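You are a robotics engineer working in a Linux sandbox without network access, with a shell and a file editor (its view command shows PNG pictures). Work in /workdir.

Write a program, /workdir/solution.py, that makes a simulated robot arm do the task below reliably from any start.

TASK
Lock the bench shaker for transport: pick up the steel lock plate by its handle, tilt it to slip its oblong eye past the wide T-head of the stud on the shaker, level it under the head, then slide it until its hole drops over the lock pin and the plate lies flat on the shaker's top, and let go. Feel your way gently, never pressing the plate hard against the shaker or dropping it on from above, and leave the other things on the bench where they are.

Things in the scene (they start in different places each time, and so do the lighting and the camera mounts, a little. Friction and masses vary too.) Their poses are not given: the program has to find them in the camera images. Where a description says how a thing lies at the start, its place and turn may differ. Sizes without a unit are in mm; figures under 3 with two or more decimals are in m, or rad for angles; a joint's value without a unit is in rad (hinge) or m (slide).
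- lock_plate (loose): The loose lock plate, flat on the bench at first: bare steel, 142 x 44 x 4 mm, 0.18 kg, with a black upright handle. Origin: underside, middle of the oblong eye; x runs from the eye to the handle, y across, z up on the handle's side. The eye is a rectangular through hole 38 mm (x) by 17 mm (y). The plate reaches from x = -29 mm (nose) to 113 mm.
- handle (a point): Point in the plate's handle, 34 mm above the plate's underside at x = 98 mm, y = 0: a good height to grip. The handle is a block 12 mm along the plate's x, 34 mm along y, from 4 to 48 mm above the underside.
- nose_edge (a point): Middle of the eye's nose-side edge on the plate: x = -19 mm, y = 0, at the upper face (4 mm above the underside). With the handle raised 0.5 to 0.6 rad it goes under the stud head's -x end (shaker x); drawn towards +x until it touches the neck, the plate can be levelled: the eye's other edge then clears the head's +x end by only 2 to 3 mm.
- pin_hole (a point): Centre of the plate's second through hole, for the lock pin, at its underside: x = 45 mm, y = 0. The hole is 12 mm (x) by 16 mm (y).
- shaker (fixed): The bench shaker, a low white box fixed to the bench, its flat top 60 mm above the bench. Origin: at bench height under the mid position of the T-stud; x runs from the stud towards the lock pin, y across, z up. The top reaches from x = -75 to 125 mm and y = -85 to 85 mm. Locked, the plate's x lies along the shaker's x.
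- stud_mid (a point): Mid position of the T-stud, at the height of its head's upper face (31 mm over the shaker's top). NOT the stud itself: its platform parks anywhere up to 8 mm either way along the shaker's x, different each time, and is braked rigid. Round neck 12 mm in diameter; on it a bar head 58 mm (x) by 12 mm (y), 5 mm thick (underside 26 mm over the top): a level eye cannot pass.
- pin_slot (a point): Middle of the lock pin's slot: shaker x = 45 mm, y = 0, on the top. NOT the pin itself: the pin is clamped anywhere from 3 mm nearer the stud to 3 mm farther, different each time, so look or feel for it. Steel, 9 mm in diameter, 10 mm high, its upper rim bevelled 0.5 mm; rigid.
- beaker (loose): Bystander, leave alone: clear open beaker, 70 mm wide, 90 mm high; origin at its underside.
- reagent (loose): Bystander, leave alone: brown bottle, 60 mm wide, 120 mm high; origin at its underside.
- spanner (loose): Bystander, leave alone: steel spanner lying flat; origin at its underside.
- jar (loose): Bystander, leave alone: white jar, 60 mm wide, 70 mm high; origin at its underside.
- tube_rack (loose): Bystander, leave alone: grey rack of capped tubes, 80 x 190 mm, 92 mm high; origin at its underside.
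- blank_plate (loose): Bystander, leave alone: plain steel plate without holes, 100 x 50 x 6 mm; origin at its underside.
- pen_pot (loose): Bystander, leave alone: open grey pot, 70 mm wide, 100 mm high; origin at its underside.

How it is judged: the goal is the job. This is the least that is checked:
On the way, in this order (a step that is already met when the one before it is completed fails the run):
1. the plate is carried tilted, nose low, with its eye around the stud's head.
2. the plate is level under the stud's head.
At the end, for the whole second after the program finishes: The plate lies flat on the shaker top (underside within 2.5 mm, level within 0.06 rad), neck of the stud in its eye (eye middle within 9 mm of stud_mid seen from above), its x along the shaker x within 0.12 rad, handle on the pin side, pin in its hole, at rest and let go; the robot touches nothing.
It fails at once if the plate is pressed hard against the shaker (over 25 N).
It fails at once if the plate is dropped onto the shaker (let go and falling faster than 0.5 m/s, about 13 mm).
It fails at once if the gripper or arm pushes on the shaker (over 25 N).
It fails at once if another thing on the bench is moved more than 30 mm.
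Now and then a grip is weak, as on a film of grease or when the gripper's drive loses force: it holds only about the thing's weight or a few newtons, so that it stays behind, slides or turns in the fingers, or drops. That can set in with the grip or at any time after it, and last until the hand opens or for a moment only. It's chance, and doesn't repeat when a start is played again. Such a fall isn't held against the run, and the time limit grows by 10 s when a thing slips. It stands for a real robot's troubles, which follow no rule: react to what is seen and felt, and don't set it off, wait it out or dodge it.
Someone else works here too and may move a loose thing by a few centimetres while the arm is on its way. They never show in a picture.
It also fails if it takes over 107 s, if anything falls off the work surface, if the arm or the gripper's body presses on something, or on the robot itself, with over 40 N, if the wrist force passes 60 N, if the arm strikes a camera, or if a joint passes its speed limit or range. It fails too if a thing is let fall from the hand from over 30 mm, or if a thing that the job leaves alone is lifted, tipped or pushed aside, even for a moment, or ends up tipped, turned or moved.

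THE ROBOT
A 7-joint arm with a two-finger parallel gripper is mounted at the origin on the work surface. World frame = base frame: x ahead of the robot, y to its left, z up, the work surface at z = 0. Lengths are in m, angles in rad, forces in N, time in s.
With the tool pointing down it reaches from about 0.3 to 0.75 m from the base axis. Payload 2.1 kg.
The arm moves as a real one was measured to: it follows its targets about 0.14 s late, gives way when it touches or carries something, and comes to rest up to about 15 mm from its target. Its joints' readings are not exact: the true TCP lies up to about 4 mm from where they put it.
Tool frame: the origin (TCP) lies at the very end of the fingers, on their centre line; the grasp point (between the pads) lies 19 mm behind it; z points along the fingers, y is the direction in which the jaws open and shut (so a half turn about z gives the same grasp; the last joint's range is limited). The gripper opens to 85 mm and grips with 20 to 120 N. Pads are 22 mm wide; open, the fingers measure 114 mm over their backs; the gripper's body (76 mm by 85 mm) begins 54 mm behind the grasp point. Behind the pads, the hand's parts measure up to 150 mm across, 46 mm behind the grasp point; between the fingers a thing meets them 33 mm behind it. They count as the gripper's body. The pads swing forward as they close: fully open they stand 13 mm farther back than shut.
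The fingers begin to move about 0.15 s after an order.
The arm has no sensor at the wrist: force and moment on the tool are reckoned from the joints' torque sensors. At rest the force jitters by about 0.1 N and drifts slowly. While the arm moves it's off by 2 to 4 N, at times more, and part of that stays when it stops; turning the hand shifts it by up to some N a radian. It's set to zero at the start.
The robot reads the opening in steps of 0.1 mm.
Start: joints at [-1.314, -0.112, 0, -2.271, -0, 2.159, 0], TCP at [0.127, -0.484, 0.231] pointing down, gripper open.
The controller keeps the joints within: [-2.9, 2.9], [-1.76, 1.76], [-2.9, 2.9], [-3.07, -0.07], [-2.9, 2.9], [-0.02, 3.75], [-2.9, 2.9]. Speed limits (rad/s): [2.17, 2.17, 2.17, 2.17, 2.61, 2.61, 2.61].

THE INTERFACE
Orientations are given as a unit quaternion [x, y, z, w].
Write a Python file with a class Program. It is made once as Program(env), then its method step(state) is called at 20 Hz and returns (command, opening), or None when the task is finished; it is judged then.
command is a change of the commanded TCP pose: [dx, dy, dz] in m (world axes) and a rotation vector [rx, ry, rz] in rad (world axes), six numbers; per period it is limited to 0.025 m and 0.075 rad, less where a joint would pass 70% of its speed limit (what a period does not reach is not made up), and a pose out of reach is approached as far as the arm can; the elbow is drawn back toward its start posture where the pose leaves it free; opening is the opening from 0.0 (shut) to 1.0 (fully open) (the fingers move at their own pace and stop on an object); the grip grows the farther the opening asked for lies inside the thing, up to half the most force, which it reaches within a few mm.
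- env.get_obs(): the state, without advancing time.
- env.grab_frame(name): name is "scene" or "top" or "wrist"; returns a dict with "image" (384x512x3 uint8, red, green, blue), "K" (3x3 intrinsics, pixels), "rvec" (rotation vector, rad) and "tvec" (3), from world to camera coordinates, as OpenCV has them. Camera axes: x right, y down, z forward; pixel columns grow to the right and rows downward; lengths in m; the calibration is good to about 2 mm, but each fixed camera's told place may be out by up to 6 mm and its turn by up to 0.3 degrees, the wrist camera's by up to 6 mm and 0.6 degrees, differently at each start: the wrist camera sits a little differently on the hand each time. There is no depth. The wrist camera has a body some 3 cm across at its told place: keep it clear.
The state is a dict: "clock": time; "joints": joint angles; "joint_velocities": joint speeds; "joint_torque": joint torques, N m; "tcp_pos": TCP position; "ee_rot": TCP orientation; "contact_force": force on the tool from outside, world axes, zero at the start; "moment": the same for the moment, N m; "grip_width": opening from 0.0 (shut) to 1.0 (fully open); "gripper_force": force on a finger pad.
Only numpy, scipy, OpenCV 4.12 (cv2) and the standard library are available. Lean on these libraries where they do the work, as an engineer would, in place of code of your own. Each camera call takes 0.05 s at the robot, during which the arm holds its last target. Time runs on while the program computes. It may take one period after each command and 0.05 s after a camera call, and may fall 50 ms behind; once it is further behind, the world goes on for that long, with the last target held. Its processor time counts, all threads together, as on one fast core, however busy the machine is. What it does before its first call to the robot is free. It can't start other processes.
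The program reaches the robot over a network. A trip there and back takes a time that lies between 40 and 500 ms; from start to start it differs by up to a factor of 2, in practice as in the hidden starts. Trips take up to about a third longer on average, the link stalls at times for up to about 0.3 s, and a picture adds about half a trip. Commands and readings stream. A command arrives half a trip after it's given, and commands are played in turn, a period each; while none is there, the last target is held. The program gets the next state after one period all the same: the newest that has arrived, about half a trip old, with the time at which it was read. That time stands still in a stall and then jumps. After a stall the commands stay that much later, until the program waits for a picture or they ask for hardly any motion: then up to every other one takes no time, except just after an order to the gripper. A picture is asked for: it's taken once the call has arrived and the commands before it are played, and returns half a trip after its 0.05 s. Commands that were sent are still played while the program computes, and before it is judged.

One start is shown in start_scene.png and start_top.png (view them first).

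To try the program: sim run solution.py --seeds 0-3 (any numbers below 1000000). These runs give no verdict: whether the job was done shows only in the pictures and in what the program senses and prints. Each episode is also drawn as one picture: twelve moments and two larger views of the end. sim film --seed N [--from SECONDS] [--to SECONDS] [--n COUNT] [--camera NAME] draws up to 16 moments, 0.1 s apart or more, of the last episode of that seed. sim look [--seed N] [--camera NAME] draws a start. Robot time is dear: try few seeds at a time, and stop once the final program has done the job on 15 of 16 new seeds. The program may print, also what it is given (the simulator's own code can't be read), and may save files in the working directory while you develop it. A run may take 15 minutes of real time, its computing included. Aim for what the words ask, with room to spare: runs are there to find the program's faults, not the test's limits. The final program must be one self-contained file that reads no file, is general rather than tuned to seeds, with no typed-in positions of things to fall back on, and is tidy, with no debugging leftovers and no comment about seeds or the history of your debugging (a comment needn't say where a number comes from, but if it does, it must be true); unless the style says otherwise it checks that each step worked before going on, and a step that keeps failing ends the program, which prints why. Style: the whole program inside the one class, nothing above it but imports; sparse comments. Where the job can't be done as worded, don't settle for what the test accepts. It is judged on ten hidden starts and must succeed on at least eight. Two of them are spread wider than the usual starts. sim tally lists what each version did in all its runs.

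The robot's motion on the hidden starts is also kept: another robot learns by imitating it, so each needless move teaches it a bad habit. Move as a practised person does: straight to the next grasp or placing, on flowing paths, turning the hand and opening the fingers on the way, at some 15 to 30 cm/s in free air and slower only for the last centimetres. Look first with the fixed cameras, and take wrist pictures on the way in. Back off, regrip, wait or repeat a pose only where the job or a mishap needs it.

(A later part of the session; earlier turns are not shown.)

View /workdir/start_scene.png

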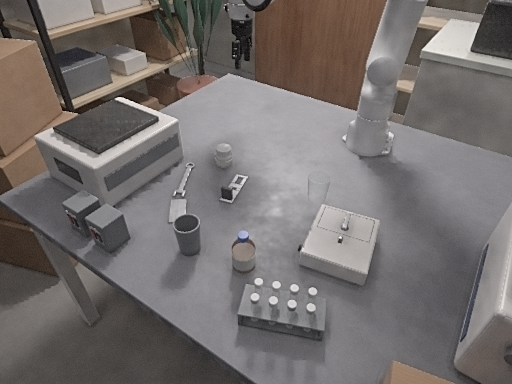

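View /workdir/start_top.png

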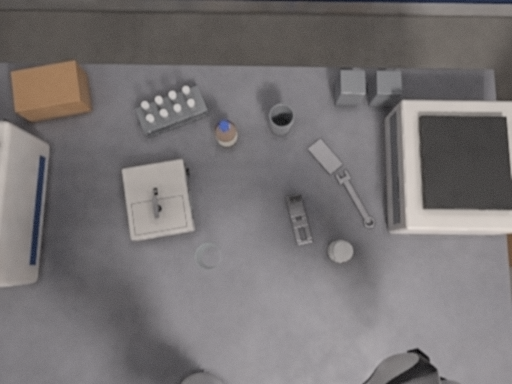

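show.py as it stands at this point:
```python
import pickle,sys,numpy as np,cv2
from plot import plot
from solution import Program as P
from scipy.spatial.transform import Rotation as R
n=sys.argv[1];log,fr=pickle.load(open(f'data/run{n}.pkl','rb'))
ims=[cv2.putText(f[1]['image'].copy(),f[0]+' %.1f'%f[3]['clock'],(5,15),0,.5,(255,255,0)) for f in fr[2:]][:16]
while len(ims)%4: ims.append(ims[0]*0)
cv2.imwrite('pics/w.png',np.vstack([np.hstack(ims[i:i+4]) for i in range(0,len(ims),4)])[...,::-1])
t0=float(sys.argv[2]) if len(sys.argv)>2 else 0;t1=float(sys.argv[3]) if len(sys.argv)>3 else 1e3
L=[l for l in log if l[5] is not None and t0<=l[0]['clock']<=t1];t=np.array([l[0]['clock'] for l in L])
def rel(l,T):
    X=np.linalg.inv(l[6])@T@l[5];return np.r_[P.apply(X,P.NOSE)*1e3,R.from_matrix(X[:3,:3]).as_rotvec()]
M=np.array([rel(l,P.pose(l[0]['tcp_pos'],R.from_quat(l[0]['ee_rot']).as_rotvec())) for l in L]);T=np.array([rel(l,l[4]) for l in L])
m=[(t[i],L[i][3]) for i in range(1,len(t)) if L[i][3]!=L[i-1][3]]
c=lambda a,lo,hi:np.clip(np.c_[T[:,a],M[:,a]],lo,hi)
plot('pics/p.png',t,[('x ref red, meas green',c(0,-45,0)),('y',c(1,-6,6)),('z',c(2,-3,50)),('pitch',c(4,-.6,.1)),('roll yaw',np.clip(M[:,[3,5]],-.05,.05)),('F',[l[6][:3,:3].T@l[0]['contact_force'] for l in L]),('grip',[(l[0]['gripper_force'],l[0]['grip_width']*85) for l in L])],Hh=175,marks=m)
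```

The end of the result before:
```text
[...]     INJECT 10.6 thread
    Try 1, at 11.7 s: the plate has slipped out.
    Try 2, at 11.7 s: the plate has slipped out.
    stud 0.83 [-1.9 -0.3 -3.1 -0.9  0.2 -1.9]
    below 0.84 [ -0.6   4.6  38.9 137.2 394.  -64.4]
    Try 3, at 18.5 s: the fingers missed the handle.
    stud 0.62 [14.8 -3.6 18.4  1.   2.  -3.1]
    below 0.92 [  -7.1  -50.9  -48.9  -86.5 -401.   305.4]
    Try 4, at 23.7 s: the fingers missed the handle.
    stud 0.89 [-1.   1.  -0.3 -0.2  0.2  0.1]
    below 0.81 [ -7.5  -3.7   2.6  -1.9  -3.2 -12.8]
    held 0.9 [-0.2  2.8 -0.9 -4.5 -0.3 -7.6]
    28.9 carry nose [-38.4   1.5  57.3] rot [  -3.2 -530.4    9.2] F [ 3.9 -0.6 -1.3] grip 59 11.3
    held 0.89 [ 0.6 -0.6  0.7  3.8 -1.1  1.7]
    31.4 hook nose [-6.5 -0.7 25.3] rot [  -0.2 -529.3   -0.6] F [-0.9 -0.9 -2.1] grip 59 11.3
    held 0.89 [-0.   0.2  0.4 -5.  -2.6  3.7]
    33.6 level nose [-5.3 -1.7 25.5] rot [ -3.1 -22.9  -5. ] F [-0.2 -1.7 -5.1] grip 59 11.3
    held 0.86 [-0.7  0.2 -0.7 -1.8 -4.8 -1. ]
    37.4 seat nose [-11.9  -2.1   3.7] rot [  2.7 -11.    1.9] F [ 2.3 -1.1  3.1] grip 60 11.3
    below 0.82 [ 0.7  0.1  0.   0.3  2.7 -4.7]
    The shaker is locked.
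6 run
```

```bash
cd /workdir; python3 show.py 19; cp pics/w.png pics/w19.png; python3 show.py 9; cp pics/w.png pics/w9.png; python3 show.py 10; python3 - <<'E'
import pickle,numpy as np
from scipy.spatial.transform import Rotation as R
np.set_printoptions(precision=0,suppress=True)
for n,a,b in ((19,12,22),(10,11,24.5)):
    log,fr=pickle.load(open(f'data/run{n}.pkl','rb'))
    for l in log[::4]:
        s=l[0]
        if a<s['clock']<b: print(n,'%.1f'%s['clock'],l[3],(np.linalg.inv(l[6])@np.r_[s['tcp_pos'],1])[:3]*1e3,(np.linalg.inv(l[6])@l[4])[:3,3]*1e3,s['contact_force'],'%.0f %.0f'%(s['gripper_force'],s['grip_width']*85))
E
```

View /workdir/pics/w.png

View /workdir/pics/w19.png

View /workdir/pics/w9.png

```text
19 12.5 recover [ 98.   3. 104.] [84.  2. 92.] [ 0.  2. -3.] 0 37
19 12.7 recover [ 97.   4. 104.] [91.  3. 98.] [-0.  2. -3.] 0 37
19 12.9 recover [ 96.   4. 102.] [ 97.   3. 103.] [-1.  3. -2.] 0 37
19 13.6 release [101.   6. 105.] [ 97.   3. 103.] [-2.  2. -3.] 0 0
19 13.8 release [101.   6. 105.] [ 97.   3. 103.] [-2.  2. -2.] 0 0
19 14.0 release [101.   6. 104.] [ 98.   3. 104.] [-2.  2. -2.] 0 5
19 14.2 release [101.   6. 104.] [102.   3. 109.] [-2.  2. -2.] 0 39
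19 14.4 release [ 99.   5. 103.] [108.   3. 115.] [ 0.  1. -2.] 0 57
19 14.6 release [ 94.   2. 105.] [113.   3. 122.] [-1.  1. -4.] 0 57
19 14.8 release [ 97.  -3. 116.] [116.   2. 126.] [-1.  0. -1.] 0 57
19 15.0 release [103.  -5. 123.] [117.   2. 127.] [-0.  2. -1.] 0 57
19 15.2 pick [108.  -4. 125.] [117.   2. 127.] [-1.  1. -2.] 0 57
19 15.3 pick [109.  -3. 125.] [117.   2. 126.] [-0.  1.  0.] 0 57
19 15.6 pick [118.  -0. 124.] [118.   1. 126.] [-1.  0. -0.] 0 56
19 15.8 pick [118.   1. 125.] [119.   0. 124.] [-1.  0. -1.] 0 35
19 16.0 pick [117.  -0. 127.] [120.  -0. 122.] [-0.  1. -3.] 0 35
19 16.2 pick [116.   0. 127.] [120.  -1. 117.] [-1.  0.  1.] 0 35
19 16.4 pick [118.   0. 124.] [121.  -2. 110.] [-1.  2. -3.] 0 35
19 16.6 pick [119.  -0. 123.] [122.  -2.  95.] [-1.  2. -1.] 0 35
19 16.8 pick [122.   1. 118.] [122.  -2.  87.] [-3.  1. -1.] 0 35
19 18.1 pick [124.  -2.  91.] [118.  -6.  88.] [-3. -0.  2.] 2 35
19 18.3 pick [124.  -2.  91.] [103.  -4.  81.] [-3. -0.  2.] 2 35
19 18.5 pick [124.  -2.  92.] [99. -4. 64.] [-2. -1.  2.] 2 35
19 18.7 pick [124.   1.  94.] [99. -4. 61.] [ 1. -2.  9.] 5 35
19 18.9 pick [122.   7.  96.] [99. -4. 61.] [ 6. -1. 15.] 7 35
19 19.1 pick [123.   9.  96.] [99. -4. 61.] [ 3. -1. 18.] 9 35
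19 19.3 pick [115.   9.  93.] [99. -4. 61.] [-7.  3. 18.] 10 16
19 19.5 pick [107.   9.  91.] [99. -4. 61.] [-4.  1. 15.] 8 0
19 19.7 release [107.   8.  91.] [99. -4. 61.] [-4.  1. 18.] 10 -0
19 19.9 release [107.   7.  91.] [99. -4. 61.] [-4.  1. 18.] 10 -0
19 20.1 release [107.   7.  91.] [99. -4. 63.] [-4.  1. 17.] 9 -0
19 20.3 release [117.   6.  96.] [99. -4. 79.] [ 6. -2. 16.] 8 24
19 20.5 release [122.   5.  97.] [ 99.  -4. 107.] [ 7.  1. 13.] 7 35
19 20.7 release [121.   3.  98.] [ 99.  -4. 127.] [ 5. -1.  7.] 4 35
19 20.9 release [111.  -1. 100.] [ 99.  -4. 131.] [ 0.  0. -2.] 0 35
19 21.7 pick [100.  -4. 134.] [ 96.  -4. 127.] [-1. -2. -2.] 0 35
19 21.9 pick [100.  -4. 134.] [ 89.  -4. 112.] [-1. -2. -2.] 0 35
10 11.1 thread [ 60.  -9. 117.] [64. -5. 86.] [ 4. -3.  1.] 59 11
10 11.3 thread [ 58.  -6. 106.] [74. -5. 87.] [ 4. -3.  1.] 1 15
10 11.5 thread [ 60.  -6. 100.] [82. -5. 88.] [ 4. -3.  3.] 0 15
10 11.7 release [63. -6. 93.] [82. -5. 88.] [ 4. -3.  1.] 0 7
10 11.9 release [71. -6. 91.] [82. -5. 88.] [ 2. -2.  1.] 0 0
10 12.1 release [82. -7. 93.] [82. -5. 88.] [ 5. -3.  2.] 0 0
10 12.3 release [86. -6. 92.] [83. -5. 92.] [ 5. -4.  1.] 0 0
10 12.5 release [85. -6. 91.] [ 83.  -5. 102.] [ 4. -4.  3.] 0 21
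10 12.7 release [84. -6. 91.] [ 83.  -6. 116.] [ 4. -3.  2.] 0 35
10 12.9 release [82. -6. 90.] [ 84.  -6. 127.] [ 2. -4.  2.] 0 35
10 13.1 release [80. -7. 98.] [ 84.  -6. 130.] [ 3. -2.  2.] 0 35
10 13.2 pick [ 79. -10. 107.] [ 84.  -6. 125.] [ 3. -2. -0.] 0 35
10 13.5 pick [ 79. -13. 129.] [ 84.  -6. 100.] [ 3. -2.  2.] 0 35
10 13.7 pick [ 84. -12. 133.] [84. -6. 90.] [ 3. -3.  2.] 0 35
10 15.1 pick [87. -6. 89.] [85. -5. 92.] [ 3. -2. -0.] 0 35
10 15.4 pick [87. -6. 89.] [84. -6. 86.] [ 3. -2. -0.] 0 35
10 15.5 pick [87. -6. 89.] [82. -6. 75.] [ 3. -3. -0.] 0 35
10 15.7 pick [85. -6. 91.] [81. -7. 54.] [ 3. -3.  1.] 0 35
10 15.9 pick [76. -8. 94.] [81. -7. 31.] [ 3. -4.  1.] 0 35
10 16.1 pick [ 73. -11.  88.] [81. -7. 21.] [ 2. -3. -0.] 0 35
10 16.3 pick [ 75. -13.  69.] [81. -7. 21.] [ 5. -3. -0.] 0 35
10 16.5 pick [ 88. -12.  58.] [81. -7. 21.] [ 5. -4.  9.] 4 35
10 16.8 pick [ 84. -11.  29.] [81. -7. 21.] [ 6. -5. -0.] 3 35
10 17.0 pick [ 85. -10.  20.] [81. -7. 21.] [ 3. -4.  4.] 8 34
10 17.1 release [ 91. -11.  34.] [81. -7. 21.] [ 4. -5. 14.] 57 13
10 17.3 release [ 89. -10.  39.] [81. -7. 21.] [ 5. -5.  9.] 56 11
10 17.6 release [ 89. -10.  39.] [81. -7. 22.] [ 5. -5.  8.] 56 11
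10 17.8 release [ 89. -10.  39.] [81. -7. 33.] [ 5. -5.  8.] 56 11
10 18.0 release [ 85. -10.  33.] [81. -7. 59.] [ 3. -4.  4.] 2 34
10 18.1 release [ 84. -10.  32.] [81. -7. 83.] [ 2. -3.  6.] 3 35
10 18.4 release [ 81. -10.  34.] [81. -7. 91.] [ 3. -2. -1.] 0 35
10 19.9 pick [81. -9. 96.] [81. -7. 91.] [ 2. -3.  0.] 0 35
10 20.0 pick [81. -9. 95.] [82. -9. 89.] [ 2. -3. -0.] 0 35
10 20.2 pick [81. -9. 96.] [ 84. -14.  84.] [ 2. -3.  0.] 0 35
10 20.4 pick [82. -9. 93.] [ 86. -20.  75.] [ 1. -1.  1.] 0 35
10 20.6 pick [87. -7. 86.] [ 89. -26.  58.] [ 1. -3.  0.] 0 35
10 20.9 pick [100.  -7.  80.] [ 89. -27.  34.] [ 4. -2. -0.] 0 35
10 21.1 pick [105. -11.  75.] [ 89. -28.  17.] [ 4. -2.  1.] 0 35
10 21.2 pick [104. -16.  67.] [ 89. -28.  13.] [ 2. -4.  2.] 0 35
10 21.4 pick [100. -21.  54.] [ 89. -28.  13.] [ 2. -1. 20.] 10 35
10 21.6 pick [100. -20.  54.] [ 89. -28.  13.] [ 1. -1. 25.] 12 35
10 21.9 pick [100. -20.  53.] [ 89. -28.  13.] [ 1. -2. 26.] 13 35
10 22.1 pick [ 99. -21.  54.] [ 89. -28.  13.] [-2. -3. 26.] 13 14
10 22.2 pick [101. -21.  55.] [ 89. -28.  13.] [-1. -2. 26.] 13 -0
10 22.4 release [101. -21.  55.] [ 89. -28.  13.] [-0. -2. 26.] 13 -0
10 22.6 release [101. -21.  55.] [ 89. -28.  13.] [-0. -2. 26.] 13 -0
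10 22.8 release [101. -21.  55.] [ 89. -28.  15.] [-0. -2. 25.] 13 -0
10 23.0 release [102. -20.  55.] [ 89. -28.  31.] [ 5. -2. 19.] 9 4
10 23.2 release [110. -19.  55.] [ 89. -28.  59.] [ 8. -1. 19.] 10 33
10 23.4 release [110. -20.  55.] [ 89. -28.  79.] [ 7. -2. 17.] 9 35
10 23.6 release [105. -22.  56.] [ 89. -28.  83.] [ 7. -2.  8.] 4 35
```

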